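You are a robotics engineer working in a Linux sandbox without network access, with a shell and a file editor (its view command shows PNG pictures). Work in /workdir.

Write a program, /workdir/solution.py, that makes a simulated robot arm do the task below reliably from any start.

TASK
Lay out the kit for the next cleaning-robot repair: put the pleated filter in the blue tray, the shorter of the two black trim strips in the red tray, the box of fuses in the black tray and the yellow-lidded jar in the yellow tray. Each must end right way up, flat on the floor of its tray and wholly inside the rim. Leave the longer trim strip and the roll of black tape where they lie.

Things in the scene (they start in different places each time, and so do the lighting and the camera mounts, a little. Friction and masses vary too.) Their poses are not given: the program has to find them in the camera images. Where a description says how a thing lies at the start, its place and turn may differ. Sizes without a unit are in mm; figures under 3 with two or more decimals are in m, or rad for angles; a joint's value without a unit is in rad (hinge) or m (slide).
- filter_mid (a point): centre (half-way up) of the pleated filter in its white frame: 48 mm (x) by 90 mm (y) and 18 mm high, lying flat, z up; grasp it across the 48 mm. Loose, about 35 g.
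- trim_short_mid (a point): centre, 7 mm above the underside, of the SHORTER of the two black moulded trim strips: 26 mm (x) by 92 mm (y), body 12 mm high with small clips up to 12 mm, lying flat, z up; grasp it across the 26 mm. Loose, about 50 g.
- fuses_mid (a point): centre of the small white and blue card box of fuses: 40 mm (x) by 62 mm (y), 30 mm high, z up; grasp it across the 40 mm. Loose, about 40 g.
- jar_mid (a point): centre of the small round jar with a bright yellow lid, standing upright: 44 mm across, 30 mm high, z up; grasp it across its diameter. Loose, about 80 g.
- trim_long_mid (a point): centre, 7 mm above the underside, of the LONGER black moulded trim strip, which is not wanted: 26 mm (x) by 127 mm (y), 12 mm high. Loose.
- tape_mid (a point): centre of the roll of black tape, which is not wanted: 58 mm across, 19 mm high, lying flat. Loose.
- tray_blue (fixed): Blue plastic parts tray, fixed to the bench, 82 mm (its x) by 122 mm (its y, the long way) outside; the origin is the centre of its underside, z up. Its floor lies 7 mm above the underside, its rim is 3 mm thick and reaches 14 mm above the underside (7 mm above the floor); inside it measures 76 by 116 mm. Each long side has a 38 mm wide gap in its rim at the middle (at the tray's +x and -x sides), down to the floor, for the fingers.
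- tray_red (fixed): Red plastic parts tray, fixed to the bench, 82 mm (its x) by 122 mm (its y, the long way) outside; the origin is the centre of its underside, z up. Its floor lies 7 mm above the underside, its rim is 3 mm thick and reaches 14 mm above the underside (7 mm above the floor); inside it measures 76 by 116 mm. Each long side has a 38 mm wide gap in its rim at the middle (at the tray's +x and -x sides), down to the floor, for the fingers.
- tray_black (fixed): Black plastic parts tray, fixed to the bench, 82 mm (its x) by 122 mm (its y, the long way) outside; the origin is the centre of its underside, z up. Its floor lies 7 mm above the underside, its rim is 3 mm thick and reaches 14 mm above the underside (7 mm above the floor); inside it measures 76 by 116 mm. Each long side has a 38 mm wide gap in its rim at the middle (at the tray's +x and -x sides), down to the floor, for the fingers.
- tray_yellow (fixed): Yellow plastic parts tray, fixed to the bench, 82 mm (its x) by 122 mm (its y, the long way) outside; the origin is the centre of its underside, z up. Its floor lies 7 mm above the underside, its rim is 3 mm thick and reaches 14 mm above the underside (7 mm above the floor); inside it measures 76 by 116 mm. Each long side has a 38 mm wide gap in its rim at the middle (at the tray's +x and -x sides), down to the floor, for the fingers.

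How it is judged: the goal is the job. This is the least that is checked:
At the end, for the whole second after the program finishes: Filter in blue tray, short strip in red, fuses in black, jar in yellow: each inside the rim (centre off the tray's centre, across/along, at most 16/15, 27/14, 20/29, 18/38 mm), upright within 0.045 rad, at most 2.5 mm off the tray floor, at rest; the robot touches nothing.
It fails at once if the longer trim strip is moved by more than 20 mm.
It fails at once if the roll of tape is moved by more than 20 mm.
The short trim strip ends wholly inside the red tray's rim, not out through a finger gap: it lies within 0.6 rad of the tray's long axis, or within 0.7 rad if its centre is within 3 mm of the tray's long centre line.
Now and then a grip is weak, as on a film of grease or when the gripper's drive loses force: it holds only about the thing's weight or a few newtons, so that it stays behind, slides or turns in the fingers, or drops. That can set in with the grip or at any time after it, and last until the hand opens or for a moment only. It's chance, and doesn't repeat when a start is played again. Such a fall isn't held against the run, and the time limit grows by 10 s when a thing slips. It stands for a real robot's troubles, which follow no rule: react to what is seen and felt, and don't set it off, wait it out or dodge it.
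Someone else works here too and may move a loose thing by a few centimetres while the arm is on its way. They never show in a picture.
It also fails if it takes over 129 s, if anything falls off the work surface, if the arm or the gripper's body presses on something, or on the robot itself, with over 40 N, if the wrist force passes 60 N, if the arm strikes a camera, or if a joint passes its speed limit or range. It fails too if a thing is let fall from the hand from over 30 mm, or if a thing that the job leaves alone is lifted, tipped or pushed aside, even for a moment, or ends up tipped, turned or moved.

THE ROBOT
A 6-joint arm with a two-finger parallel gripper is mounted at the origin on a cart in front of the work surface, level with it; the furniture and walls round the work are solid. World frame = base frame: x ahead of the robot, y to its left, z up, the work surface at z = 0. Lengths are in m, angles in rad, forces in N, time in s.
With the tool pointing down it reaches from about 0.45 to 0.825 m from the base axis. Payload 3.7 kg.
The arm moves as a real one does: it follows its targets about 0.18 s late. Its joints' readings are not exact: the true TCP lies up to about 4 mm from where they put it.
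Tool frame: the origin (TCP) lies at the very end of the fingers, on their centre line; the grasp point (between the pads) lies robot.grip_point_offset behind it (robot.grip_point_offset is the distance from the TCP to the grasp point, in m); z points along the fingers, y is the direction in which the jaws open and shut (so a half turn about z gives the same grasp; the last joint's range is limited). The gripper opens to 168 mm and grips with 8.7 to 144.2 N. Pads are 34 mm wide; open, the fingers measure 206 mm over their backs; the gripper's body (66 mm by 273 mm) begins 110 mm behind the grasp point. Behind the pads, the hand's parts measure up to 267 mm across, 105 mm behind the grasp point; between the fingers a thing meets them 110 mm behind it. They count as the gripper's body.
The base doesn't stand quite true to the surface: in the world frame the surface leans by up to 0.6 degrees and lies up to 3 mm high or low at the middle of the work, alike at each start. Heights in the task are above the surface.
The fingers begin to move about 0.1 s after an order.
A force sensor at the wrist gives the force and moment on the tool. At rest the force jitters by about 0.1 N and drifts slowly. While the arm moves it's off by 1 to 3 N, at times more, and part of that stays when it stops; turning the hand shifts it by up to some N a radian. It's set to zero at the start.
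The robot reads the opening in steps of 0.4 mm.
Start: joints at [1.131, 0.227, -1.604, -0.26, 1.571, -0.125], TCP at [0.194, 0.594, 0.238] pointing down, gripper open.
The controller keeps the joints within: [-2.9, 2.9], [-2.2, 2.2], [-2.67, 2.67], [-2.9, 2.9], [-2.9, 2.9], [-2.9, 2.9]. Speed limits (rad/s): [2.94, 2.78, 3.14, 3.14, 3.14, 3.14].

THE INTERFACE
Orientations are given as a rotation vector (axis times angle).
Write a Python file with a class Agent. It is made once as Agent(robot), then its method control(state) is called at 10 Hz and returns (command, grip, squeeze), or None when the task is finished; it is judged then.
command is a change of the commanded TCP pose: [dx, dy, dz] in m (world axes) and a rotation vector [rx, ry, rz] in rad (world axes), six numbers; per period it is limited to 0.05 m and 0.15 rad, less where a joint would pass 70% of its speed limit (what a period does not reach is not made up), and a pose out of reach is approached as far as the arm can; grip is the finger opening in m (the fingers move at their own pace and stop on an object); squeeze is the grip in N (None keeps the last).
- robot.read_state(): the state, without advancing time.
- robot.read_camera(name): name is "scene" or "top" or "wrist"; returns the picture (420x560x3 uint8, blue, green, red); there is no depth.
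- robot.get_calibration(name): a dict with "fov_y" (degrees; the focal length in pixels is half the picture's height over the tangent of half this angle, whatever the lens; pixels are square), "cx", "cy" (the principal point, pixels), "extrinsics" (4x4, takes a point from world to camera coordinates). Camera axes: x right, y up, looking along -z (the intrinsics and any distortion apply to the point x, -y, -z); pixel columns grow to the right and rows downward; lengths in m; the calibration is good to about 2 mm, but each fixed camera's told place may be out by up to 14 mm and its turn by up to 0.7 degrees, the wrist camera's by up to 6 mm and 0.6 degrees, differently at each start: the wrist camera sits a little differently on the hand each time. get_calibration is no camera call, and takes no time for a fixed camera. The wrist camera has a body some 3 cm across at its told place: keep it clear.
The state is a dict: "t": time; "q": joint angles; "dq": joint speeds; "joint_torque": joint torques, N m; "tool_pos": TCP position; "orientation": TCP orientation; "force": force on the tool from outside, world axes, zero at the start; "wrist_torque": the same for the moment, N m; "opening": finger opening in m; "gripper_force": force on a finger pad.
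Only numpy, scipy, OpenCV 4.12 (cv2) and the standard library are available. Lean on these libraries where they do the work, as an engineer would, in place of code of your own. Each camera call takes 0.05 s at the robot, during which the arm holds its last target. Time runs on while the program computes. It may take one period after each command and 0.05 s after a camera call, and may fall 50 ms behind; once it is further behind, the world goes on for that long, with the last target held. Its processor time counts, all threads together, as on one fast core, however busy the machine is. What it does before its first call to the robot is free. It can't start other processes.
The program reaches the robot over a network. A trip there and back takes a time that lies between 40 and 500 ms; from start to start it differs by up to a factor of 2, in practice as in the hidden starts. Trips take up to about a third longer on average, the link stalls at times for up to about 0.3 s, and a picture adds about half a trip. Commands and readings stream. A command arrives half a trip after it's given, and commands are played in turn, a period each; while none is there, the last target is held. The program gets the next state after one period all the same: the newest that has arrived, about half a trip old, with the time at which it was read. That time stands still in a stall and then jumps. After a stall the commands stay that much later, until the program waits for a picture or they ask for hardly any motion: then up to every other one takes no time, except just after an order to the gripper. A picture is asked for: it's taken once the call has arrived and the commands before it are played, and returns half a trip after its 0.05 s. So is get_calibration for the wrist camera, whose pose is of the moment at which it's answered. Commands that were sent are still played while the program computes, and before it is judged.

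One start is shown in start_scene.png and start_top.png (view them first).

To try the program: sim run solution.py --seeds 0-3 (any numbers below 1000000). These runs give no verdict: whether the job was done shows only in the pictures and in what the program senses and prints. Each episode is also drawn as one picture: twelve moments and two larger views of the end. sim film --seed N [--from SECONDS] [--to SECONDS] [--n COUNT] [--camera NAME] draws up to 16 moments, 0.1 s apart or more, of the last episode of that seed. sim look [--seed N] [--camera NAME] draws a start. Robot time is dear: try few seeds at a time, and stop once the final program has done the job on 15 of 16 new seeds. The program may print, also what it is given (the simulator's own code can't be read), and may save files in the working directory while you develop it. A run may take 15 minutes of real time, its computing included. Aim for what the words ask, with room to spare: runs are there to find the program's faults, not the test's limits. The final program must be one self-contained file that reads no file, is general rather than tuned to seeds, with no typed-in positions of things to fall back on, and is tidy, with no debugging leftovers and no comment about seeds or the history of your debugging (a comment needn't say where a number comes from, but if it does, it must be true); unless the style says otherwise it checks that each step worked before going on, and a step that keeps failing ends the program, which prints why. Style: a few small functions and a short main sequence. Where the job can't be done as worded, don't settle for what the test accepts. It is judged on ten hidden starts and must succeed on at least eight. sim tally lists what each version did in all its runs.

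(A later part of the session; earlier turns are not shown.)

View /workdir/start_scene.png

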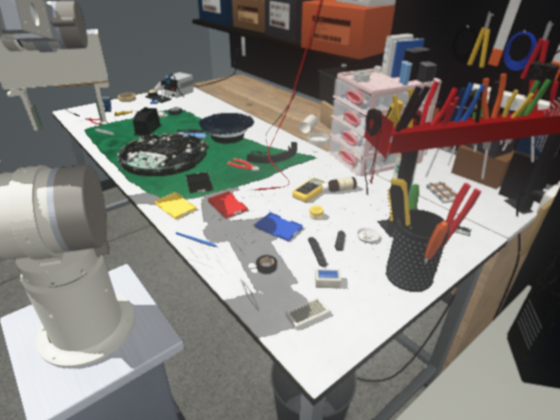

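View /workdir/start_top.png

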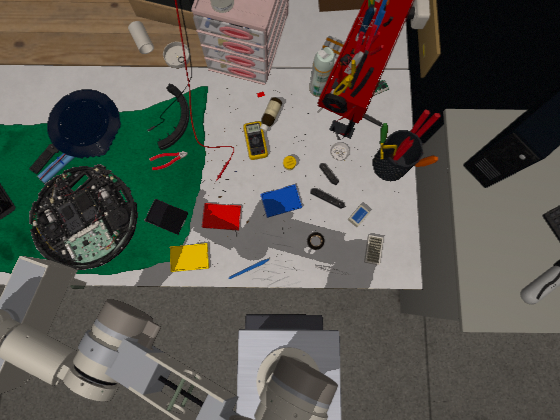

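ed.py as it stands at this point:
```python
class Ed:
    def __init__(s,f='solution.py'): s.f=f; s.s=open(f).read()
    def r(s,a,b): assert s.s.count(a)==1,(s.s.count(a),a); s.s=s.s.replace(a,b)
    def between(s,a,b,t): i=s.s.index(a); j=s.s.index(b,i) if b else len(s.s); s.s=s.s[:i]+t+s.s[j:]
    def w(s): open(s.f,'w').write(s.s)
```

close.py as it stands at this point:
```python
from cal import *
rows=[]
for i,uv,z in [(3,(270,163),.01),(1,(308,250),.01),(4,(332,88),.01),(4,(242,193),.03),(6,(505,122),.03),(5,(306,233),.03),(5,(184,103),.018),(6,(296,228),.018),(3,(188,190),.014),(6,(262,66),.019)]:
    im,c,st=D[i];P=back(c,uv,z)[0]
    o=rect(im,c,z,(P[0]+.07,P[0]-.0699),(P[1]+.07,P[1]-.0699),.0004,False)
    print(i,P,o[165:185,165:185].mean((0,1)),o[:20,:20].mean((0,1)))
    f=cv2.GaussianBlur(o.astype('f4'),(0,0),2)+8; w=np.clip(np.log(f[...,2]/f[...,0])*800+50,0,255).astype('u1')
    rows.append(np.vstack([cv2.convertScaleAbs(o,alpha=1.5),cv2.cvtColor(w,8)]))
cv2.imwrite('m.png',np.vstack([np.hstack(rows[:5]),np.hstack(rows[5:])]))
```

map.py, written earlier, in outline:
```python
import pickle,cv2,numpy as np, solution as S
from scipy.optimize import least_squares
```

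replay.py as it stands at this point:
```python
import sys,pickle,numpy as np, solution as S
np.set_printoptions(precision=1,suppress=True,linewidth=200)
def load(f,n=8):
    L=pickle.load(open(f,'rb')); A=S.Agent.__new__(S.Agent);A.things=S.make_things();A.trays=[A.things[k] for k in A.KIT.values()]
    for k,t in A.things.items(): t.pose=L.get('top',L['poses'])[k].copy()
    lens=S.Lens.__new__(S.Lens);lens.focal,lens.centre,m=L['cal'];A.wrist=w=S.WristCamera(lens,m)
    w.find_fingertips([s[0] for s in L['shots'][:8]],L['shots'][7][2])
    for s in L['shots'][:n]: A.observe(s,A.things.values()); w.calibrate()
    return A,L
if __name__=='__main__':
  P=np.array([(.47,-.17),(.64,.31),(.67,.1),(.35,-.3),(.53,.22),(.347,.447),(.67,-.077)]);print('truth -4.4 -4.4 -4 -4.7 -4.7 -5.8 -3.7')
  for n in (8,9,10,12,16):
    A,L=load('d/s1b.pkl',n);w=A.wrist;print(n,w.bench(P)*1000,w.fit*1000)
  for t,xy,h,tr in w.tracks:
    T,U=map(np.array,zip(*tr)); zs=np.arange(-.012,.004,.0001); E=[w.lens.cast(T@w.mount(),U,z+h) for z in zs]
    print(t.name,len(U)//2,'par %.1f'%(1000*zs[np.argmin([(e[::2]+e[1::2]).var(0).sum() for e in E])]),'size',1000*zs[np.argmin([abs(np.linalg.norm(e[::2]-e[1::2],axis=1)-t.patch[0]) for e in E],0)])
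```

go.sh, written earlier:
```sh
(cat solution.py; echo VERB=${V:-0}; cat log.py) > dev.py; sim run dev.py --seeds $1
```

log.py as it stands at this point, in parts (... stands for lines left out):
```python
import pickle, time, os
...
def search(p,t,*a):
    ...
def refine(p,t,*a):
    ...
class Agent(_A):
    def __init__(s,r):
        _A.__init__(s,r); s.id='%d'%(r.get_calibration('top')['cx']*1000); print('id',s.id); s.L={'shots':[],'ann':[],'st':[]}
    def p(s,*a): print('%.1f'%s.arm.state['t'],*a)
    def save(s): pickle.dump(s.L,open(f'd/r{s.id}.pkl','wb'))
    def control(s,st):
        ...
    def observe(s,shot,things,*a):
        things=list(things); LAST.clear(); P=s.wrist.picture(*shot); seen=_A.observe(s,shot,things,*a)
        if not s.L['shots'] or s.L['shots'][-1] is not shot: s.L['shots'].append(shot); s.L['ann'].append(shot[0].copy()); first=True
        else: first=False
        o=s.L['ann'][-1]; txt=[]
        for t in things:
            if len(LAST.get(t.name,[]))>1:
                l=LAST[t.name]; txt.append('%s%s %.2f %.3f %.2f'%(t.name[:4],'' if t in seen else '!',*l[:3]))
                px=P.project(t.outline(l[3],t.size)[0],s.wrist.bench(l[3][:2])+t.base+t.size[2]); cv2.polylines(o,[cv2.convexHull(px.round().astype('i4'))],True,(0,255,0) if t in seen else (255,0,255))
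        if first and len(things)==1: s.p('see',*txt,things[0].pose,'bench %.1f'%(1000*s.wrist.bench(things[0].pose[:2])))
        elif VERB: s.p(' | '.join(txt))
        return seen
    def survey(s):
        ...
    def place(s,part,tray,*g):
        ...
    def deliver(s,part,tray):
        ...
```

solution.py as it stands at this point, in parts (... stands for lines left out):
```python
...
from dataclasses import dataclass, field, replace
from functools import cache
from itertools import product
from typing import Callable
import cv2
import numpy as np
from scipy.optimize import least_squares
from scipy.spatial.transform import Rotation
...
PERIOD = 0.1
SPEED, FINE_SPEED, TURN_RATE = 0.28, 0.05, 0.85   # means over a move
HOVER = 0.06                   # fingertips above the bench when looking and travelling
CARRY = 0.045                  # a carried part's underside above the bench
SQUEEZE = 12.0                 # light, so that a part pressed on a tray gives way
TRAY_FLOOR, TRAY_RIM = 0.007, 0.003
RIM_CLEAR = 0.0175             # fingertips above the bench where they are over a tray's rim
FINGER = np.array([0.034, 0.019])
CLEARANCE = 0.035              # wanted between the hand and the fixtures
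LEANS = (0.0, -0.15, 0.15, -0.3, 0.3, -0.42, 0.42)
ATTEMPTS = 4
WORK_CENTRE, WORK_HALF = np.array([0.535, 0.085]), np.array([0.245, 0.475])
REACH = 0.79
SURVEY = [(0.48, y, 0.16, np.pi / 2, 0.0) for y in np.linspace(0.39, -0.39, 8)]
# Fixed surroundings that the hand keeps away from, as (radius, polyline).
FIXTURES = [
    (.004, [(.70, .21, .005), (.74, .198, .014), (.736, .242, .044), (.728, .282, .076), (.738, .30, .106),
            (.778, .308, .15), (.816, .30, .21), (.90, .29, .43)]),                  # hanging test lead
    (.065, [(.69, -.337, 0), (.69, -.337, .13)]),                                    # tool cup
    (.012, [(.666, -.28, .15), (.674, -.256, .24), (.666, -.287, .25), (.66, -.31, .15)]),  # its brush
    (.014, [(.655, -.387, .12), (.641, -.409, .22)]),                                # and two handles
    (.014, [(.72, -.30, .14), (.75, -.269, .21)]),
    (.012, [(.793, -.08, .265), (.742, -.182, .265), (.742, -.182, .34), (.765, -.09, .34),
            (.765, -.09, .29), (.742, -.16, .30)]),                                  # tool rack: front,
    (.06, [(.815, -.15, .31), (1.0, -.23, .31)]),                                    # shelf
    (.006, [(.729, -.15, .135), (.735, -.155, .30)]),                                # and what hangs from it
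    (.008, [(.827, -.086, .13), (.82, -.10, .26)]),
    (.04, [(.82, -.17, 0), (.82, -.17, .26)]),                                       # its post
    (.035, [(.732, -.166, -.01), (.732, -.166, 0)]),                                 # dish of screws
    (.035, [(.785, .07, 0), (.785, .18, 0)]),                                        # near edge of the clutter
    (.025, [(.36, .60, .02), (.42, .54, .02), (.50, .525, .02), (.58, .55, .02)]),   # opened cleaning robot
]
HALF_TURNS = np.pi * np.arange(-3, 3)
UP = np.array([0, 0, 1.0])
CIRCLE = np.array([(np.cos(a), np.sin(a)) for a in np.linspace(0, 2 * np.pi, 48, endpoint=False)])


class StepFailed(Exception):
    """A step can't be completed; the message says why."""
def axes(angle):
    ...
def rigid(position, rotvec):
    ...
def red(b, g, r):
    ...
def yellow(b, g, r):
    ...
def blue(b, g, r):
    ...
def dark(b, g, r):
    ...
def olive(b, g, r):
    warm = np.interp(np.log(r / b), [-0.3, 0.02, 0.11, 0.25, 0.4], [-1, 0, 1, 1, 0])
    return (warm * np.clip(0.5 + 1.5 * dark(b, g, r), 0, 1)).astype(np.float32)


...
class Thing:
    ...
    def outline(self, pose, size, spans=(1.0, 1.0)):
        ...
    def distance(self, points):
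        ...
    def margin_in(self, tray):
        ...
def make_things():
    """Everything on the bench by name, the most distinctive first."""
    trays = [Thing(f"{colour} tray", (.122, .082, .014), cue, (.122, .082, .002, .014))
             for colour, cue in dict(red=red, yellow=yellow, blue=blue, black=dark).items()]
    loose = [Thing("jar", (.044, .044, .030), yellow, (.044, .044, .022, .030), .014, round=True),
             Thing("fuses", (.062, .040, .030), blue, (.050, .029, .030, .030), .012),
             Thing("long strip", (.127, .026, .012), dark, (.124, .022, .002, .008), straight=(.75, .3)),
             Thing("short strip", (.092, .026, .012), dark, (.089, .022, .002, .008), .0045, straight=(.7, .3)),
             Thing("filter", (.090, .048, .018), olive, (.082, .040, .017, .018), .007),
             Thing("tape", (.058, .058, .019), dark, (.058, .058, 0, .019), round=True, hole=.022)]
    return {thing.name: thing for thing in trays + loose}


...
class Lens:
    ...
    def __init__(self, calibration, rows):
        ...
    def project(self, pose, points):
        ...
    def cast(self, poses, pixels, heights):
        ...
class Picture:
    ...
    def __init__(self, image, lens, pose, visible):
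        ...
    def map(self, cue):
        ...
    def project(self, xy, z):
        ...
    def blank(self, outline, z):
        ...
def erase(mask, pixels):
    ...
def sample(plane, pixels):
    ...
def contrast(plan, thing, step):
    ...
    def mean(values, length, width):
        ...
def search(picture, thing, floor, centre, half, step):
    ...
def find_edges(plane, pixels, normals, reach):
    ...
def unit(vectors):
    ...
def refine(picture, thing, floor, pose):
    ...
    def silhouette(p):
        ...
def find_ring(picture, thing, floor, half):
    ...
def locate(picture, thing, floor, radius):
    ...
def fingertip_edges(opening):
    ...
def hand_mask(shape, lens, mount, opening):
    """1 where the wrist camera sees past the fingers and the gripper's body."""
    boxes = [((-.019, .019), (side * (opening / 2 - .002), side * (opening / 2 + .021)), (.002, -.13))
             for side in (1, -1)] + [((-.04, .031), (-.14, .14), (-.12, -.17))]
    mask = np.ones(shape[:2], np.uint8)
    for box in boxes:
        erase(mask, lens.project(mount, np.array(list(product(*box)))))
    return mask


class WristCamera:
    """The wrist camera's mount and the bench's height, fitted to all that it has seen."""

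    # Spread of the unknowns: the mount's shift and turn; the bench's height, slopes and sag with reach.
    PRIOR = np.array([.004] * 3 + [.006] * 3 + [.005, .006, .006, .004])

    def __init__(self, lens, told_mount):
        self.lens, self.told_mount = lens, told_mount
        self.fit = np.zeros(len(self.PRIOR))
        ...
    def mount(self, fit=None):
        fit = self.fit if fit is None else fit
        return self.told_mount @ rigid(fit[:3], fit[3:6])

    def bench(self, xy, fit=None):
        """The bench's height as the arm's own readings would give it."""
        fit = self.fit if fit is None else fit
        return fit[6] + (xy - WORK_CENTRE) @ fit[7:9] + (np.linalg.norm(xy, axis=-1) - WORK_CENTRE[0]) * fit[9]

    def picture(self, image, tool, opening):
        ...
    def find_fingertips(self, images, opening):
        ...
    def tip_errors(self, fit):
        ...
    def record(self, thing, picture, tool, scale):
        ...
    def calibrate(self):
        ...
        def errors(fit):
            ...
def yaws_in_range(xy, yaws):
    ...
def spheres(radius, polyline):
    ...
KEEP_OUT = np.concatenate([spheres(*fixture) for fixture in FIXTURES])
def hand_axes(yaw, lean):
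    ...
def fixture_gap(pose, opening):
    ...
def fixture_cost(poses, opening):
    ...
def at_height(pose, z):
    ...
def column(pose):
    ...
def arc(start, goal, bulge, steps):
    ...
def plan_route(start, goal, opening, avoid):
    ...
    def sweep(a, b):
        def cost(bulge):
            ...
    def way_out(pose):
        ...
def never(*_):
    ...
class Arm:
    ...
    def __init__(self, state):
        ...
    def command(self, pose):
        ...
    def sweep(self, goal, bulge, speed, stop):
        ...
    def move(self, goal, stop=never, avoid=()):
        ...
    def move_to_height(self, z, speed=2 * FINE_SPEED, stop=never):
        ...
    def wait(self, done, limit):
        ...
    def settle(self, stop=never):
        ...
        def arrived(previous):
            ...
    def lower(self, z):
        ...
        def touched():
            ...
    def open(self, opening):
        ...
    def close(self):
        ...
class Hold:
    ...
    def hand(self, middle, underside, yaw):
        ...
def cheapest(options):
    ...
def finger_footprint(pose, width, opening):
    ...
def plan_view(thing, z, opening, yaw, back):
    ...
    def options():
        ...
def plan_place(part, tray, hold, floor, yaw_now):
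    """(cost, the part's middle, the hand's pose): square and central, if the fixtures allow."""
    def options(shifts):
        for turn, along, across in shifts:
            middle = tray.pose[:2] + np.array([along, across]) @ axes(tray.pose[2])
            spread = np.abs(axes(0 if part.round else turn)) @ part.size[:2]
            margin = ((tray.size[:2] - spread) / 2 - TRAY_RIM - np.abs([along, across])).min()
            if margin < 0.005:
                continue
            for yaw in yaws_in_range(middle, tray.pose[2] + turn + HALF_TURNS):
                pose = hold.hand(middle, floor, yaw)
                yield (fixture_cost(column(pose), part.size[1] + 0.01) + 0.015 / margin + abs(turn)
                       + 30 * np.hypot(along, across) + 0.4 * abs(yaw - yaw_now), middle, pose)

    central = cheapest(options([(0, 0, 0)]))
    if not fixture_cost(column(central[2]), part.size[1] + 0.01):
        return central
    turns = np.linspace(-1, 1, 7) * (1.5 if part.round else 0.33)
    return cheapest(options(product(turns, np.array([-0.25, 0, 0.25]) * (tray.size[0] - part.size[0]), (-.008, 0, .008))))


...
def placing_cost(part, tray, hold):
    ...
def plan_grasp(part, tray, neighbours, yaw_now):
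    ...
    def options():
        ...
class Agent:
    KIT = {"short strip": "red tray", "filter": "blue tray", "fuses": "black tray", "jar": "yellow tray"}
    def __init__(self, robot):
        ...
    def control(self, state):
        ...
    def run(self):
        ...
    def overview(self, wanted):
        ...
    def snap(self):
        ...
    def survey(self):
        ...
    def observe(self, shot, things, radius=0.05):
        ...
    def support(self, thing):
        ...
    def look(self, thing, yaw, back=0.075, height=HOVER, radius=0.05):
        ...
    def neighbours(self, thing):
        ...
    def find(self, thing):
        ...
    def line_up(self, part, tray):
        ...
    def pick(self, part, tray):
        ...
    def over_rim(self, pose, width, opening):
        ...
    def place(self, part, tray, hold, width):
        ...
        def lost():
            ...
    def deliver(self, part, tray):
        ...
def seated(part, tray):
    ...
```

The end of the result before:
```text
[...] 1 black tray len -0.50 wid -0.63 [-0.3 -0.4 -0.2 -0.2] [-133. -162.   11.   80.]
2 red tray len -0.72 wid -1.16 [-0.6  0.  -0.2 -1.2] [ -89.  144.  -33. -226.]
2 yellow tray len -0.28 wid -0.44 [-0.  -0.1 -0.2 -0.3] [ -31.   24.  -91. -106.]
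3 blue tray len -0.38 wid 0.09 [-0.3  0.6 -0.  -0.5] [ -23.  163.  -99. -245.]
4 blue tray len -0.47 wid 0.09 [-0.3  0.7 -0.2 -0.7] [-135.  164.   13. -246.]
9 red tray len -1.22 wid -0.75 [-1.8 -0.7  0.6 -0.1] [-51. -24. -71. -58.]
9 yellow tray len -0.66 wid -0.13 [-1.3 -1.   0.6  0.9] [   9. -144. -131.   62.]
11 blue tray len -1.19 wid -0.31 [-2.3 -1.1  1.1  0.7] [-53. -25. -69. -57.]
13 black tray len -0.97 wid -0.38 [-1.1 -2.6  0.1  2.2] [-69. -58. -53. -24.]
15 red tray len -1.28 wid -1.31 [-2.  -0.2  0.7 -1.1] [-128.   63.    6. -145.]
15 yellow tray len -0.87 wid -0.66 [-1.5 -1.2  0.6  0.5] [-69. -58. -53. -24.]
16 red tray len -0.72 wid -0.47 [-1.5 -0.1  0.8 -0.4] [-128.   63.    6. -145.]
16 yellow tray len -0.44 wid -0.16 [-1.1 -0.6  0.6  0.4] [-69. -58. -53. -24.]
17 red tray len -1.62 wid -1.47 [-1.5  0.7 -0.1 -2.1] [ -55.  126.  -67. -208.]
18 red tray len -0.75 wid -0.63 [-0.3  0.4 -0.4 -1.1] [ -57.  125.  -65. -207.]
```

```bash
cd /workdir; python3 - <<'E'
from ed import Ed
e=Ed()
e.r("(.122, .082, .002, .014)","(.1212, .0812, .002, .014)")
e.w()
l=Ed('log.py')
l.s+='''    def pick(s,part,tray):
        if os.environ.get('X') or PROBE and part.name=='short strip' and not hasattr(s,'probed'):
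            a=s.arm; close=a.close; s.probed=1
            def probe():
                z=a.pose[2]; f=a.state['force'][2]; c=abs(np.sin(a.pose[4]))*.017
                while a.state['force'][2]-f<2.5: yield a.command(at_height(a.pose,a.pose[2]-.00012))
                s.p('TOUCH %.1f est %.1f'%(1000*(a.state['tool_pos'][2]-c),1000*s.wrist.bench(a.pose[:2])),a.pose); s.L['touch']=(a.pose[:2].copy(),a.state['tool_pos'][2]-c)
                yield from a.move_to_height(z); yield from a.settle(); a.close=close
                return (yield from close())
            a.close=probe
        return (yield from _A.pick(s,part,tray))
'''.replace("os.environ.get('X') or ","")
l.r("            if len(LAST.get(t.name,[]))>1:\n                l=LAST[t.name];","            if len(LAST.get(t.name,[]))>1:\n                l=LAST[t.name]; l[3]=t.pose if t in seen else l[3];")
l.w()
from map import *
from itertools import product
st=D['st']; M=S.rigid(st['tool_pos'],st['orientation']); O=[]
for n,sl in (('scene',np.s_[0:700,0:700]),('top',np.s_[1200:1900,0:700])):
    o=cv2.resize(D[n][0],None,fx=5,fy=5,interpolation=2)
    for p in product((-.033,.033),(-.1365,.1365),(-.1215,-.2,-.22,-.245)):
        cv2.circle(o,(C[n][0].project(C[n][1],M[:3,:3]@p+M[:3,3])*5+2).astype(int).tolist(),4,(0,0,255),-1)
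    O.append(o[sl])
cv2.imwrite('m.png',np.hstack(O))
E
sed -i 's/echo VERB=${V:-0};/echo VERB=${V:-0}; echo PROBE=${P:-0};/' go.sh; P=1 sh go.sh 2-5
```

View /workdir/m.png

```text
top [ 0.005  0.005 -0.007  0.001 -0.009  0.001] [ 0.15 -0.7  -0.05  0.2  -0.05  0.7  -0.05 -0.3   0.9  -1.05  0.05  0.55  0.1   0.15 -0.15  0.35 -0.15 -0.05 -0.25 -0.4 ]
scene [-0.001  0.003 -0.017 -0.008  0.005 -0.002] [ 1.15  0.3  -0.15 -0.2  -0.05  0.1   0.1  -0.15  0.75 -0.4   0.2  -0.05 -0.1   0.25 -0.55 -0.05 -0.25 -0.05 -0.3   0.3 ]
seed 2: ran (90.11 s, 3.67 s of it while the program computed)
  peaks (forces smoothed over 0.04 s; joint_speed as a share of its limit): {'wrist_N': 22.53, 'joint_speed': 0.46}; upsets: ['filter was moved 19 mm at 15.6 s']
  printed:
    id 275716
    13.5 fit [ 0.6  4.5  3.   0.1  8.5  6.  -4.5  1.7  1.2 -0.7] tip 0.20 [2, 1, 2, 2, 2, 3, 1, 2, 1, 2]
    18.0 see shor 0.75 1.006 1.00 [ 0.4968 -0.299   2.2546] bench -5.0
    23.3 TOUCH -4.3 est -6.5 [ 0.497  -0.2988 -0.0045 -0.887   0.    ]
    23.3 FORCE [-4.141   1.2171  5.2049] [ 0.497  -0.2988 -0.0043]
    24.6 grip short strip [0.     0.     0.0045 0.0236] [ 0.497  -0.2987 -0.0023 -0.887   0.    ]
    33.6 see shor 1.23 0.998 0.96 [0.4792 0.4255 1.6993] bench -4.2
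    33.6 OK short strip [1.2 0.6] 0.01
    37.5 see filt 0.56 0.995 1.00 [ 0.3624 -0.3223  1.8938] bench -7.3
    38.9 see filt 0.54 0.993 1.00 [ 0.3625 -0.3231  1.899 ] bench -7.3
    42.6 grip filter [0.     0.     0.007  0.0479] [ 0.3627 -0.3233 -0.0003 -1.2426  0.    ]
    50.0 see filt 0.66 0.985 0.98 [0.581  0.1466 1.3407] bench -4.5
    50.0 OK filter [-0.9  0. ] 0.00
    51.8 see fuse 0.81 1.000 1.00 [ 0.5781 -0.0094  1.1781] bench -5.0
    55.5 grip fuses [0.    0.    0.012 0.04 ] [ 0.5781 -0.0106  0.0068 -1.9635  0.    ]
    The fuses slipped out of the fingers.
    58.7 see fuse 0.88 1.005 1.00 [ 0.5795 -0.0091  1.1783] bench -5.5
    60.1 see fuse 0.87 1.014 1.00 [ 0.5793 -0.0088  1.1838] bench -5.5
    63.6 grip fuses [0.    0.    0.012 0.04 ] [ 0.5792 -0.0097  0.0068 -1.9578  0.    ]
    63.8 FORCE [0.4652 0.3029 4.7848] [ 0.5792 -0.0096  0.0067]
    67.6 FORCE [-4.6139 -1.8397 21.0053] [0.3931 0.2346 0.017 ]
    69.8 see fuse 0.82 0.994 1.00 [0.3922 0.2349 1.8758] bench -5.1
    69.8 OK fuses [ 0.6 -0.4] 0.01
    71.8 see jar 0.89 1.008 1.00 [0.4232 0.0487 0.0332] bench -5.5
    75.4 grip jar [0.     0.     0.014  0.0434] [ 0.4234  0.0475  0.0083 -1.382   0.    ]
    75.6 FORCE [-0.3661  0.0001  7.2333] [0.4233 0.0475 0.0083]
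    82.5 see jar 0.16 1.004 0.27 [0.3579 0.4511 0.    ] bench -5.2
    82.5 OK jar [ 1.9 -0.5] -0.96
    84.6 see shor 1.23 1.003 1.00 [0.4785 0.4254 1.6821] bench -4.7
    84.6 OK short strip [1.9 1.5] -0.01
    86.5 see filt 0.72 0.996 1.00 [0.5812 0.1477 1.3467] bench -4.9
    86.5 OK filter [0.9 0.6] 0.01
    88.4 see fuse 0.83 1.002 1.00 [0.3917 0.2353 1.867 ] bench -5.5
    88.4 OK fuses [1.6 0.1] 0.00
    The kit is laid out.
    gap 22.3 34.4667
seed 3: ran (82.14 s, 3.52 s of it while the program computed)
  peaks (forces smoothed over 0.04 s; joint_speed as a share of its limit): {'wrist_N': 15.49, 'joint_speed': 0.5}; upsets: ['filter was moved 25 mm at 4.4 s']
  printed:
    id 275716
    14.3 fit [-0.1  0.4 -1.7  2.5 -0.5 -1.9 -5.6 -0.9  1.7 -1.1] tip 0.13 [2, 2, 2, 1, 2, 2, 2, 2, 2, 0]
    17.9 see shor 0.75 1.009 0.94 [ 0.5885 -0.16    1.1976] bench -6.2
    23.9 TOUCH -4.2 est -7.1 [ 0.5887 -0.1594 -0.0045  1.1976  0.    ]
    23.9 FORCE [-3.749   1.5343  5.5574] [ 0.5888 -0.1593 -0.0042]
    25.3 grip short strip [0.     0.     0.0045 0.0239] [ 0.5887 -0.1594 -0.0029  1.1976  0.    ]
    32.1 see shor 1.07 1.004 1.00 [0.6037 0.083  1.6845] bench -6.1
    32.1 OK short strip [-1.8  0.1] 0.01
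    35.1 see filt 0.46 0.982 0.98 [0.4204 0.066  0.0244] bench -6.1
    39.0 grip filter [0.     0.     0.007  0.0479] [0.4204 0.066  0.001  0.0244 0.    ]
    46.1 see filt 0.77 0.980 1.00 [0.5495 0.4293 1.2537] bench -4.7
    46.1 OK filter [1.3 0.1] 0.01
    49.6 see fuse 0.78 1.015 1.00 [ 0.4066 -0.303   2.1983] bench -7.7
    53.3 grip fuses [0.    0.    0.012 0.04 ] [ 0.4059 -0.3038  0.0052 -0.9433  0.    ]
    53.4 FORCE [-0.514  -1.0654  5.5892] [ 0.4059 -0.3038  0.0051]
    60.8 see fuse 0.77 1.006 1.00 [0.3558 0.2396 1.3595] bench -5.4
    60.8 OK fuses [-0.8 -0.6] 0.01
    63.3 see jar 0.87 1.013 1.00 [ 0.5562 -0.0768  0.0208] bench -6.4
    67.1 grip jar [0.     0.     0.014  0.0434] [ 0.5562 -0.078   0.0076 -1.9056  0.    ]
    67.4 FORCE [-0.1204 -0.9205  4.0069] [ 0.5561 -0.078   0.0075]
    74.2 see jar 0.17 1.002 0.29 [0.5757 0.2419 0.    ] bench -5.5
    74.2 OK jar [ 2.9 -0.8] -0.97
    75.9 see shor 1.07 1.005 0.90 [0.605  0.0827 1.6832] bench -6.1
    75.9 OK short strip [-2.1 -1. ] 0.01
    78.3 see filt 0.79 0.998 1.00 [0.5496 0.429  1.2526] bench -4.9
    78.3 OK filter [1.1 0. ] 0.00
    80.4 see fuse 0.80 1.003 1.00 [0.3556 0.2401 1.3532] bench -5.4
    80.4 OK fuses [-0.3 -0.3] 0.00
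    The kit is laid out.
    gap 0.8 20.925
seed 4: ran (80.43 s, 3.51 s of it while the program computed)
  peaks (forces smoothed over 0.04 s; joint_speed as a share of its limit): {'wrist_N': 21.19, 'joint_speed': 0.45}
  printed:
    id 275716
    14.3 fit [ 0.5 -1.6  5.1 -0.6  2.3 -5.9 -5.1 -1.7  1.3 -0.9] tip 0.17 [2, 2, 2, 1, 2, 2, 1, 2, 1, 3]
    17.4 see shor 0.62 1.002 1.00 [ 0.4061 -0.1117  0.9893] bench -5.0
    23.7 TOUCH -4.6 est -5.7 [ 0.4059 -0.1111 -0.0048  0.9893  0.    ]
    23.7 FORCE [-1.8395  1.0715  4.0195] [ 0.4058 -0.1111 -0.0046]
    25.1 grip short strip [0.     0.     0.0045 0.0228] [ 0.4058 -0.1111 -0.0014  0.9893  0.    ]
    31.5 see shor 0.88 1.002 1.00 [0.3897 0.2008 1.8837] bench -4.9
    31.5 OK short strip [-1.   0.9] -0.03
    33.8 see filt 0.31 0.987 1.00 [0.6562 0.0531 2.0277] bench -4.9
    37.7 grip filter [0.     0.     0.007  0.0479] [0.6561 0.0529 0.0025 2.0277 0.    ]
    44.0 see filt 0.69 0.987 1.00 [0.5337 0.0534 1.68  ] bench -5.2
    44.0 OK filter [-0.3 -0.5] -0.01
    46.5 see fuse 0.78 1.011 1.00 [ 0.4052 -0.3432  0.472 ] bench -6.5
    50.4 grip fuses [0.    0.    0.012 0.04 ] [ 0.4043 -0.3441  0.0057  0.472   0.    ]
    58.7 see fuse 0.77 0.998 1.00 [0.6313 0.2808 1.1318] bench -4.3
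    58.7 OK fuses [2.  0.4] -0.21
    61.1 see jar 0.88 1.010 1.00 [ 0.4867 -0.1474  0.0378] bench -5.8
    64.8 grip jar [0.    0.    0.014 0.043] [ 0.4865 -0.1481  0.0084  1.7596  0.    ]
    72.3 see jar 0.20 1.134 0.27 [0.4215 0.3926 0.    ] bench -4.7
    72.3 OK jar [-0.  1.] -1.00
    74.3 see shor 0.84 1.000 0.90 [0.3911 0.2015 1.9231] bench -5.3
    74.3 OK short strip [-0.5 -0.5] 0.01
    76.6 see filt 0.62 1.003 0.98 [0.5333 0.0542 1.6815] bench -5.2
    76.6 OK filter [ 0.5 -0.3] -0.00
    78.7 see fuse 0.76 1.001 1.00 [0.6309 0.2811 1.1263] bench -4.3
    78.7 OK fuses [2.2 0.9] -0.22
    The kit is laid out.
    gap
seed 5: ran (47.77 s, 3.05 s of it while the program computed)
  peaks (forces smoothed over 0.04 s; joint_speed as a share of its limit): {'wrist_N': 16.83, 'joint_speed': 0.43}
  printed:
    id 275716
    13.5 fit [-1.  -3.9  2.2 -1.9  3.2  5.1 -5.7 -4.1  3.3 -1.6] tip 0.18 [2, 2, 2, 2, 2, 1, 2, 3, 0, 0]
    17.2 see shor 0.89 1.005 1.00 [0.5433 0.0027 0.8847] bench -6.0
    22.8 TOUCH -4.3 est -6.3 [ 0.5434  0.0028 -0.0046  0.8847  0.    ]
    22.8 FORCE [-3.9349 -0.0787  7.2481] [ 0.5434  0.0028 -0.0043]
    24.1 grip short strip [0.     0.     0.0045 0.0232] [ 0.5434  0.0029 -0.0018  0.8847  0.    ]
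    30.4 see shor 1.30 1.003 0.96 [0.6036 0.153  1.3373] bench -5.8
    30.4 OK short strip [-1.   0.2] 0.00
    32.4 see filt! 0.16 0.989 1.00 [ 0.4574 -0.1582  1.309 ] bench -6.7
    33.7 see filt! 0.15 1.010 0.96 [ 0.4574 -0.1582  1.309 ] bench -6.7
    35.1 see filt! 0.16 1.066 0.48 [ 0.4574 -0.1582  1.309 ] bench -6.7
    44.6 see filt! 0.16 1.010 1.00 [ 0.4574 -0.1582  1.309 ] bench -6.7
    46.1 see filt! 0.15 1.005 0.42 [ 0.4574 -0.1582  1.309 ] bench -6.7
    Stopped: the filter can't be found lying the right way up.
    gap
seed 2 drawn, picture: /workdir/pics/film_9_2.png
seed 3 drawn, picture: /workdir/pics/film_9_3.png
seed 4 drawn, picture: /workdir/pics/film_9_4.png
seed 5 drawn, picture: /workdir/pics/film_9_5.png
4 run
```

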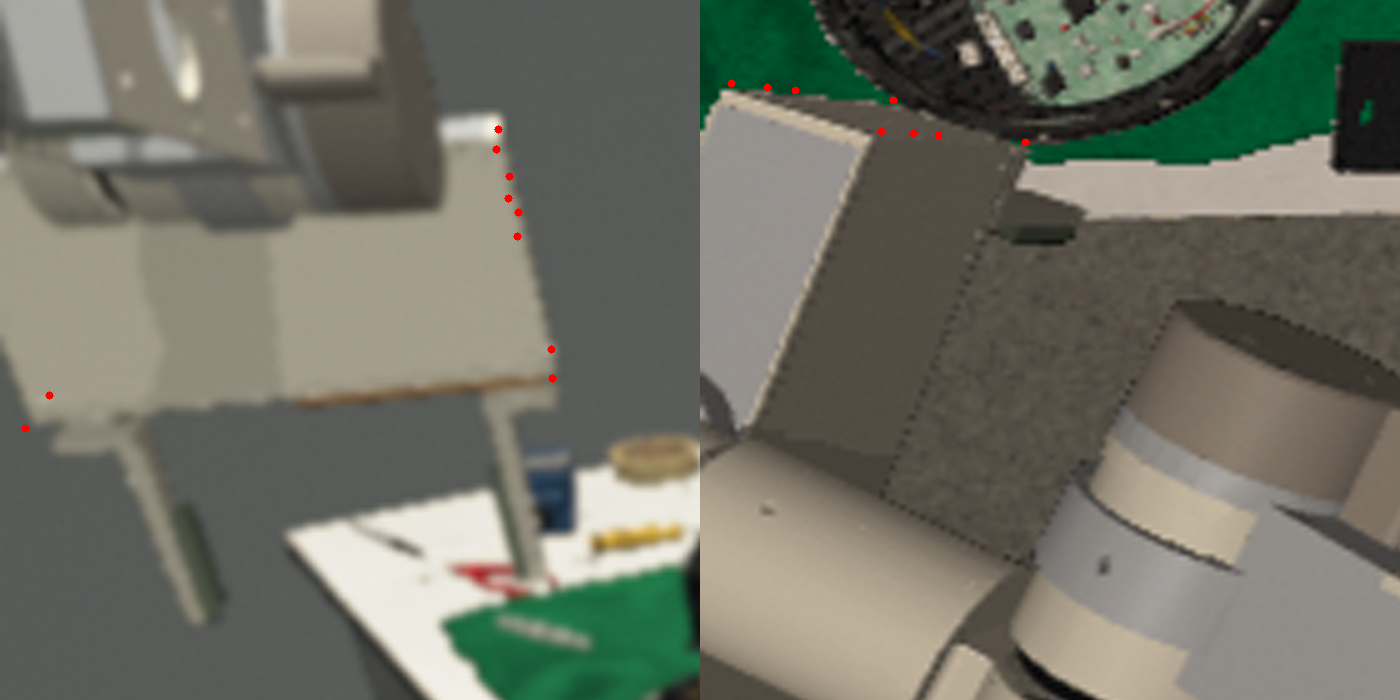

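```bash
cd /workdir; cp d/r275716.pkl d/r5.pkl; rm d/r275716.pkl; sed -i "s/r.get_calibration('top')\['cx'\]\*1000/abs(r.get_calibration('top')['extrinsics'][1,3])*1e5/" log.py; python3 - <<'E'
from replay import *
import cv2
A,L=load('d/r5.pkl');O=[]
for i in (5,6,10,11):
    P=A.wrist.picture(*L['shots'][i]); c=cv2.GaussianBlur(P.colour,(0,0),1); g=lambda x:cv2.cvtColor(np.clip(x,0,255).astype('u1'),8)
    O.append(np.hstack([L['ann'][i],g(128+600*np.log(c[...,2]/c[...,0])),g(128+100*P.map(S.olive))])[:300])
cv2.imwrite('m.png',np.vstack(O))
E
```

View /workdir/m.png

View /workdir/pics/film_9_4.png

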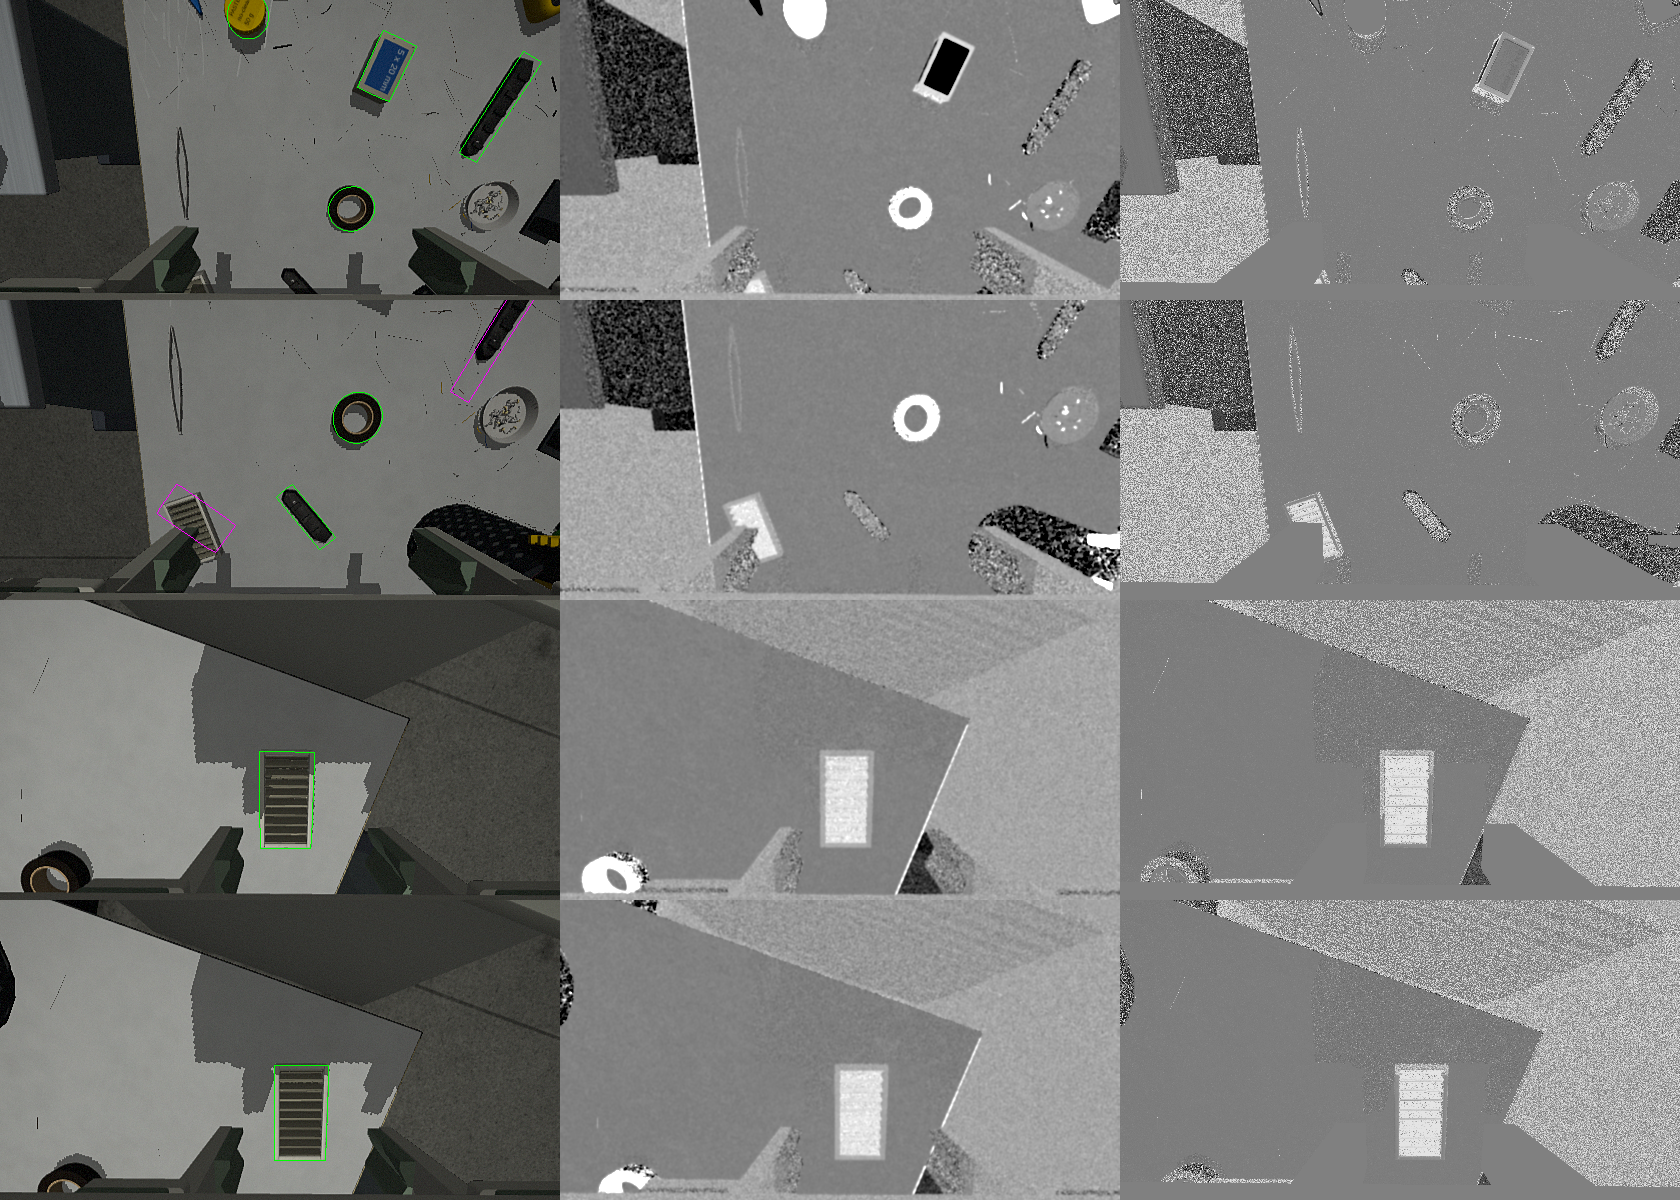

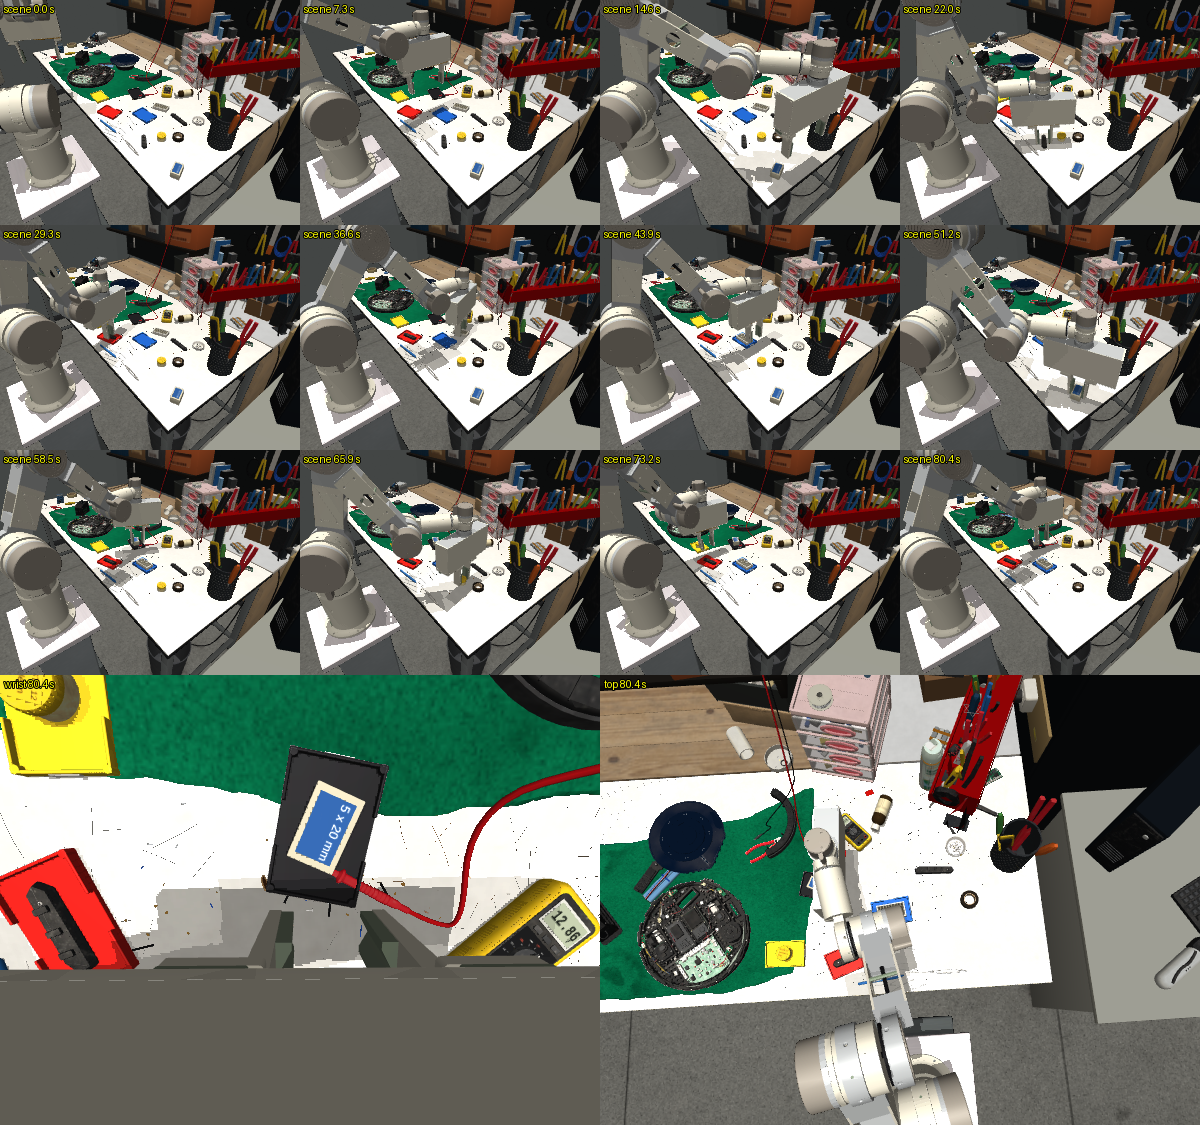

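```bash
cd /workdir; python3 - <<'E'
from map import *
W=pickle.load(open('d/p1.pkl','rb')); lens=S.Lens(W[0][1],420); M=L['cal'][2]@S.rigid(np.array([3.8,2.4,.6])/1e3,np.array([2.5,-.9,-3.7])/1e3)
st=W[1][2];P=S.rigid(st['tool_pos'],st['orientation'])@M
print(lens.cast(np.array([P]*4),(np.array([(552,776),(567,784),(600,808),(640,832)])-[0,630])/1.5,np.full(4,.003)))
from ed import Ed
e=Ed()
e.r("np.interp(np.log(r / b), [-0.3, 0.02, 0.11, 0.25, 0.4]","np.interp(cv2.medianBlur(np.log(r / b), 3), [-0.3, 0.01, 0.1, 0.25, 0.4]")
e.r("the bench's height, slopes and sag with reach.","the bench's height and slopes.")
e.r("[.005, .006, .006, .004]","[.0002, .0005, .0005]")
e.r('''        fit = self.fit if fit is None else fit
        return fit[6] + (xy - WORK_CENTRE) @ fit[7:9] + (np.linalg.norm(xy, axis=-1) - WORK_CENTRE[0]) * fit[9]
''','''        plane = BENCH + (self.fit if fit is None else fit)[6:]
        return plane[0] + (xy - WORK_CENTRE) @ plane[1:]
''')
e.r("REACH = 0.79","BENCH = np.array([-0.0044, 0.002, -0.0005])   # height at WORK_CENTRE and slopes, measured by touch\nREACH = 0.79")
e.r("HALF_TURNS = ","PROBE = np.linspace((.636, .244), (.70, .208), 12)   # the lead's tip, which can lie in a tray\nHALF_TURNS = ")
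e.r('''            for yaw in yaws_in_range(middle, tray.pose[2] + turn + HALF_TURNS):''','''            on_probe = max(0.0, 0.004 - replace(part, pose=np.r_[middle, tray.pose[2] + turn]).distance(PROBE).min())
            for yaw in yaws_in_range(middle, tray.pose[2] + turn + HALF_TURNS):''')
e.r("0.015 / margin + abs(turn)\n","0.015 / margin + 300 * on_probe\n")
e.r("+ 30 * np.hypot(along, across)","+ abs(turn) + 30 * np.hypot(along, across)")
e.r("part.size[1] + 0.01):\n        return central","part.size[1] + 0.01) and tray.distance(PROBE).min() > 0:\n        return central")
e.w()
E
P=1 sh go.sh 5; sh go.sh 27; sh go.sh 28; sh go.sh 16
```

```text
top [ 0.005  0.005 -0.007  0.001 -0.009  0.001] [ 0.15 -0.7  -0.05  0.2  -0.05  0.7  -0.05 -0.3   0.9  -1.05  0.05  0.55  0.1   0.15 -0.15  0.35 -0.15 -0.05 -0.25 -0.4 ]
scene [-0.001  0.003 -0.017 -0.008  0.005 -0.002] [ 1.15  0.3  -0.15 -0.2  -0.05  0.1   0.1  -0.15  0.75 -0.4   0.2  -0.05 -0.1   0.25 -0.55 -0.05 -0.25 -0.05 -0.3   0.3 ]
[[0.633 0.246]
 [0.644 0.24 ]
 [0.669 0.223]
 [0.7   0.206]]
seed 5: ran (91.07 s, 3.7 s of it while the program computed)
  peaks (forces smoothed over 0.04 s; joint_speed as a share of its limit): {'wrist_N': 15.81, 'joint_speed': 0.43}
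  printed:
    id 53917
    13.3 fit [-2.2 -4.2  2.2 -0.2 -1.7  4.9 -0.1 -0.1 -0. ] tip 0.19 [2, 2, 2, 2, 2, 1, 2, 3, 2, 1]
    17.1 see shor 0.91 1.000 1.00 [0.5435 0.003  0.8864] bench -4.4
    24.2 TOUCH -4.3 est -4.5 [ 0.5436  0.0032 -0.0046  0.8864  0.    ]
    24.2 FORCE [-3.9424 -0.6862  6.7347] [ 0.5436  0.0031 -0.0043]
    25.6 grip short strip [0.     0.     0.0045 0.0217] [0.5435 0.0031 0.     0.8864 0.    ]
    31.8 see shor 1.30 0.997 0.98 [0.6037 0.1534 1.343 ] bench -4.4
    31.8 OK short strip [-1.1  0.2] 0.01
    33.8 see filt 0.21 0.986 0.83 [ 0.461  -0.1587  1.3391] bench -4.5
    37.6 grip filter [0.     0.     0.007  0.0482] [ 0.4607 -0.1597  0.0028  1.3391  0.    ]
    37.6 FORCE [ 0.7123 -1.075   4.3208] [ 0.4607 -0.1597  0.0027]
    44.8 see filt 0.73 0.999 1.00 [0.4685 0.3672 1.721 ] bench -4.8
    44.8 OK filter [2.  0.7] -0.02
    48.3 see fuse 0.83 1.002 1.00 [ 0.3732 -0.3548  1.1238] bench -4.6
    52.1 grip fuses [0.    0.    0.012 0.04 ] [ 0.3727 -0.3554  0.0075  1.1238  0.    ]
    The fuses slipped out of the fingers.
    55.4 see fuse 0.73 1.002 1.00 [ 0.3724 -0.3543  1.1215] bench -4.6
    56.9 see fuse 0.81 0.989 1.00 [ 0.3731 -0.3541  1.1236] bench -4.6
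    60.6 grip fuses [0.    0.    0.012 0.04 ] [ 0.3734 -0.3537  0.0076  1.1236  0.    ]
    60.9 FORCE [ 0.7993 -1.2233  6.0065] [ 0.3734 -0.3536  0.0076]
    68.2 see fuse 0.82 1.000 1.00 [0.3827 0.193  1.3015] bench -4.9
    68.2 OK fuses [-0.7  0.3] 0.01
    71.7 see jar 0.90 0.995 1.00 [ 0.6311 -0.2176  0.1125] bench -4.2
    75.9 grip jar [ 0.    -0.42   0.014  0.043] [ 0.6376 -0.2229  0.0155 -0.5966 -0.42  ]
    83.5 see jar 0.19 1.002 0.29 [0.6171 0.3291 0.    ] bench -4.5
    83.5 OK jar [-1.  -0.2] -0.98
    85.3 see shor 1.11 0.997 0.96 [0.6051 0.1528 1.3404] bench -4.5
    85.3 OK short strip [-1.2 -0.6] 0.01
    87.4 see filt 0.77 0.982 0.98 [0.4692 0.3682 1.7187] bench -4.8
    87.4 OK filter [3. 0.] -0.02
    89.3 see fuse 0.78 0.999 1.00 [0.3839 0.1922 1.2929] bench -4.9
    89.3 OK fuses [-1.  -0.7] -0.00
    The kit is laid out.
    gap 26.7 74.1917
seed 5 drawn, picture: /workdir/pics/film_10_5.png
1 run
seed 27: ran (80.72 s, 3.76 s of it while the program computed)
  peaks (forces smoothed over 0.04 s; joint_speed as a share of its limit): {'wrist_N': 5.67, 'joint_speed': 0.65}; upsets: ['filter was moved 32 mm at 7.7 s']
  printed:
    id 53637
    14.5 fit [-2.3  0.2  2.6 -3.4  8.4 -1.  -0.1  0.  -0. ] tip 0.15 [1, 1, 1, 2, 1, 2, 2, 2, 2, 0]
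    19.3 see shor 0.69 0.997 0.94 [ 0.485  -0.3017  2.2799] bench -4.4
    23.3 grip short strip [0.     0.     0.0045 0.0217] [ 0.4853 -0.3015  0.     -0.8617  0.    ]
    30.2 see shor 1.22 0.999 1.00 [0.5096 0.1235 1.8545] bench -4.6
    30.2 OK short strip [ 1.1 -0.3] -0.00
    32.6 see filt 0.65 0.979 1.00 [ 0.4686 -0.1527  2.9077] bench -4.6
    36.6 grip filter [0.0135 0.     0.007  0.0479] [ 0.4551 -0.1501  0.0026 -0.2339  0.    ]
    36.9 FORCE [ 0.3794 -0.8177  6.8182] [ 0.4551 -0.1501  0.0026]
    44.1 see filt 0.84 1.019 0.98 [0.6163 0.246  1.5226] bench -4.5
    44.1 OK filter [-2.   0.7] 0.00
    46.6 see fuse 0.87 0.998 1.00 [ 0.5104 -0.0749  0.7913] bench -4.6
    50.4 grip fuses [0.    0.    0.012 0.04 ] [ 0.5103 -0.0752  0.0076  0.7913  0.    ]
    50.7 FORCE [ 0.8258 -0.577   5.6228] [ 0.5103 -0.0751  0.0076]
    57.7 see fuse 0.81 0.996 1.00 [0.4218 0.3699 1.4115] bench -4.9
    57.7 OK fuses [-0.1  0.8] 0.00
    61.5 see jar 0.90 1.003 1.00 [ 0.4761 -0.3815 -0.0556] bench -4.6
    65.1 grip jar [0.     0.     0.014  0.0438] [ 0.4759 -0.3819  0.0097  0.7124  0.    ]
    72.7 see jar 0.20 1.001 0.27 [0.7015 0.0377 0.    ] bench -4.3
    72.7 OK jar [-0. -0.] -1.00
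    74.9 see shor 1.31 0.999 1.00 [0.509  0.1243 1.8526] bench -4.7
    74.9 OK short strip [ 1.8 -0.1] -0.00
    76.9 see filt 0.82 0.998 1.00 [0.6169 0.2493 1.5298] bench -4.5
    76.9 OK filter [1.2 0.4] 0.01
    79.0 see fuse 0.80 1.000 1.00 [0.4224 0.3704 1.4072] bench -4.9
    79.0 OK fuses [0.5 0.3] -0.00
    The kit is laid out.
    gap 27.3 71.0
seed 27 drawn, picture: /workdir/pics/film_11_27.png
1 run
seed 28: ran (96.8 s, 4.36 s of it while the program computed)
  peaks (forces smoothed over 0.04 s; joint_speed as a share of its limit): {'wrist_N': 4.64, 'joint_speed': 0.55}
  printed:
    id 53263
    14.8 fit [ 2.8 -1.3  1.9 -8.9  2.9  0.9  0.   0.   0. ] tip 0.25 [1, 2, 1, 2, 1, 2, 1, 1, 3, 2]
    19.0 see shor 0.97 1.003 1.00 [ 0.7128 -0.0632  1.7109] bench -4.0
    26.7 grip short strip [0.     0.3    0.0045 0.0213] [ 0.7133 -0.0689  0.0043  1.7109  0.3   ]
    The short strip slipped out of the fingers.
    33.0 see shor 0.93 1.001 1.00 [ 0.711  -0.0633  1.702 ] bench -4.2
    34.5 see shor 0.92 1.003 1.00 [ 0.7112 -0.0632  1.7303] bench -4.3
    40.9 grip short strip [0.     0.3    0.0045 0.0206] [ 0.712  -0.0687  0.0049  1.7303  0.3   ]
    48.2 see shor 1.14 1.000 1.00 [0.5286 0.3266 1.2702] bench -4.8
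    48.2 OK short strip [-1.5  0.6] -0.02
    51.1 see filt 0.72 0.978 1.00 [ 0.5309 -0.2233  0.0405] bench -4.6
    55.2 grip filter [0.     0.     0.007  0.0479] [ 0.5304 -0.2246  0.0027  0.0405  0.    ]
    55.5 FORCE [ 0.6903 -0.9648  5.0164] [ 0.5303 -0.2246  0.0026]
    62.1 see filt 0.85 0.998 1.00 [0.664  0.068  1.8955] bench -4.4
    62.1 OK filter [-2.2 -0.3] 0.00
    64.5 see fuse 0.80 1.006 1.00 [ 0.468  -0.1323  1.4837] bench -4.7
    68.3 grip fuses [0.    0.    0.012 0.04 ] [ 0.4677 -0.1332  0.0075 -1.6579  0.    ]
    74.7 see fuse 0.78 0.993 1.00 [0.5252 0.092  1.9328] bench -4.6
    74.7 OK fuses [ 1.  -0.7] 0.00
    77.5 see jar 0.92 1.005 1.00 [ 0.6351 -0.0794  0.0159] bench -4.4
    81.4 grip jar [0.    0.    0.014 0.043] [ 0.6351 -0.0799  0.0099  0.1888  0.    ]
    81.7 FORCE [ 0.7944 -0.7504  4.8082] [ 0.6349 -0.0799  0.0097]
    88.8 see jar 0.20 1.006 0.27 [0.3991 0.2874 0.    ] bench -5.0
    88.8 OK jar [-1.   1.1] -0.99
    90.9 see shor 1.32 0.995 1.00 [0.5277 0.3268 1.2965] bench -4.8
    90.9 OK short strip [-2.1  0.8] 0.01
    93.0 see filt 0.77 0.999 1.00 [0.6633 0.0676 1.8958] bench -4.4
    93.0 OK filter [-2.3  0.6] 0.00
    95.0 see fuse 0.83 1.003 1.00 [0.5243 0.0923 1.9341] bench -4.7
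    95.0 OK fuses [1.4 0.3] 0.00
    The kit is laid out.
    gap 26.4 25.2667
seed 28 drawn, picture: /workdir/pics/film_12_28.png
1 run
seed 16: ran (74.72 s, 3.45 s of it while the program computed)
  peaks (forces smoothed over 0.04 s; joint_speed as a share of its limit): {'wrist_N': 4.71, 'joint_speed': 0.45}; upsets: ['filter was moved 20 mm at 7.0 s']
  printed:
    id 52518
    13.6 fit [ 0.9  4.4 -1.2  1.   1.9  1.8 -0.1 -0.   0.1] tip 0.17 [2, 2, 2, 1, 2, 2, 2, 3, 1, 2]
    16.9 see shor 0.59 1.004 0.92 [ 0.504  -0.1265  1.5531] bench -4.4
    20.5 grip short strip [0.     0.     0.0045 0.0217] [ 0.504  -0.1263  0.0002  1.5531  0.    ]
    27.0 see shor 0.81 1.000 1.00 [0.5902 0.1605 1.302 ] bench -4.4
    27.0 OK short strip [-1.2  0.1] 0.01
    29.3 see filt 0.70 1.002 0.98 [ 0.6324 -0.086   1.0317] bench -4.2
    34.3 grip filter [ 0.0135 -0.3     0.007   0.0479] [ 0.6282 -0.0931  0.0076  1.0317 -0.3   ]
    40.9 see filt 0.49 1.001 1.00 [0.4222 0.0504 1.2279] bench -4.8
    40.9 OK filter [0.4 0.3] -0.01
    43.1 see fuse 0.86 0.997 1.00 [ 0.5083 -0.2954  0.5244] bench -4.5
    47.0 grip fuses [ 0.    -0.15   0.012  0.04 ] [ 0.5102 -0.2948  0.0096  0.5244 -0.15  ]
    55.0 see fuse 0.78 1.005 1.00 [0.3561 0.3636 1.9622] bench -5.0
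    55.0 OK fuses [1.3 0.8] 0.02
    57.3 see jar 0.75 1.003 1.00 [0.5968 0.0398 0.0069] bench -4.4
    60.7 grip jar [0.     0.     0.014  0.0434] [0.5969 0.0387 0.0098 2.0214 0.    ]
    60.9 FORCE [1.9431 0.5042 4.4147] [0.5968 0.0387 0.0096]
    67.2 see jar 0.19 1.032 0.31 [0.5215 0.3483 0.    ] bench -4.8
    67.2 OK jar [0.2 1. ] -0.99
    68.9 see shor 0.81 1.001 1.00 [0.59   0.1599 1.2965] bench -4.6
    68.9 OK short strip [-1.2  0.4] 0.00
    71.0 see filt 0.39 1.000 1.00 [0.4221 0.0503 1.2263] bench -4.8
    71.0 OK filter [0.1 0.4] -0.01
    73.1 see fuse 0.81 1.002 1.00 [0.3558 0.364  1.9469] bench -5.1
    73.1 OK fuses [1.8 1. ] 0.00
    The kit is laid out.
    gap -1.5 32.5083
seed 16 drawn, picture: /workdir/pics/film_13_16.png
1 run
```

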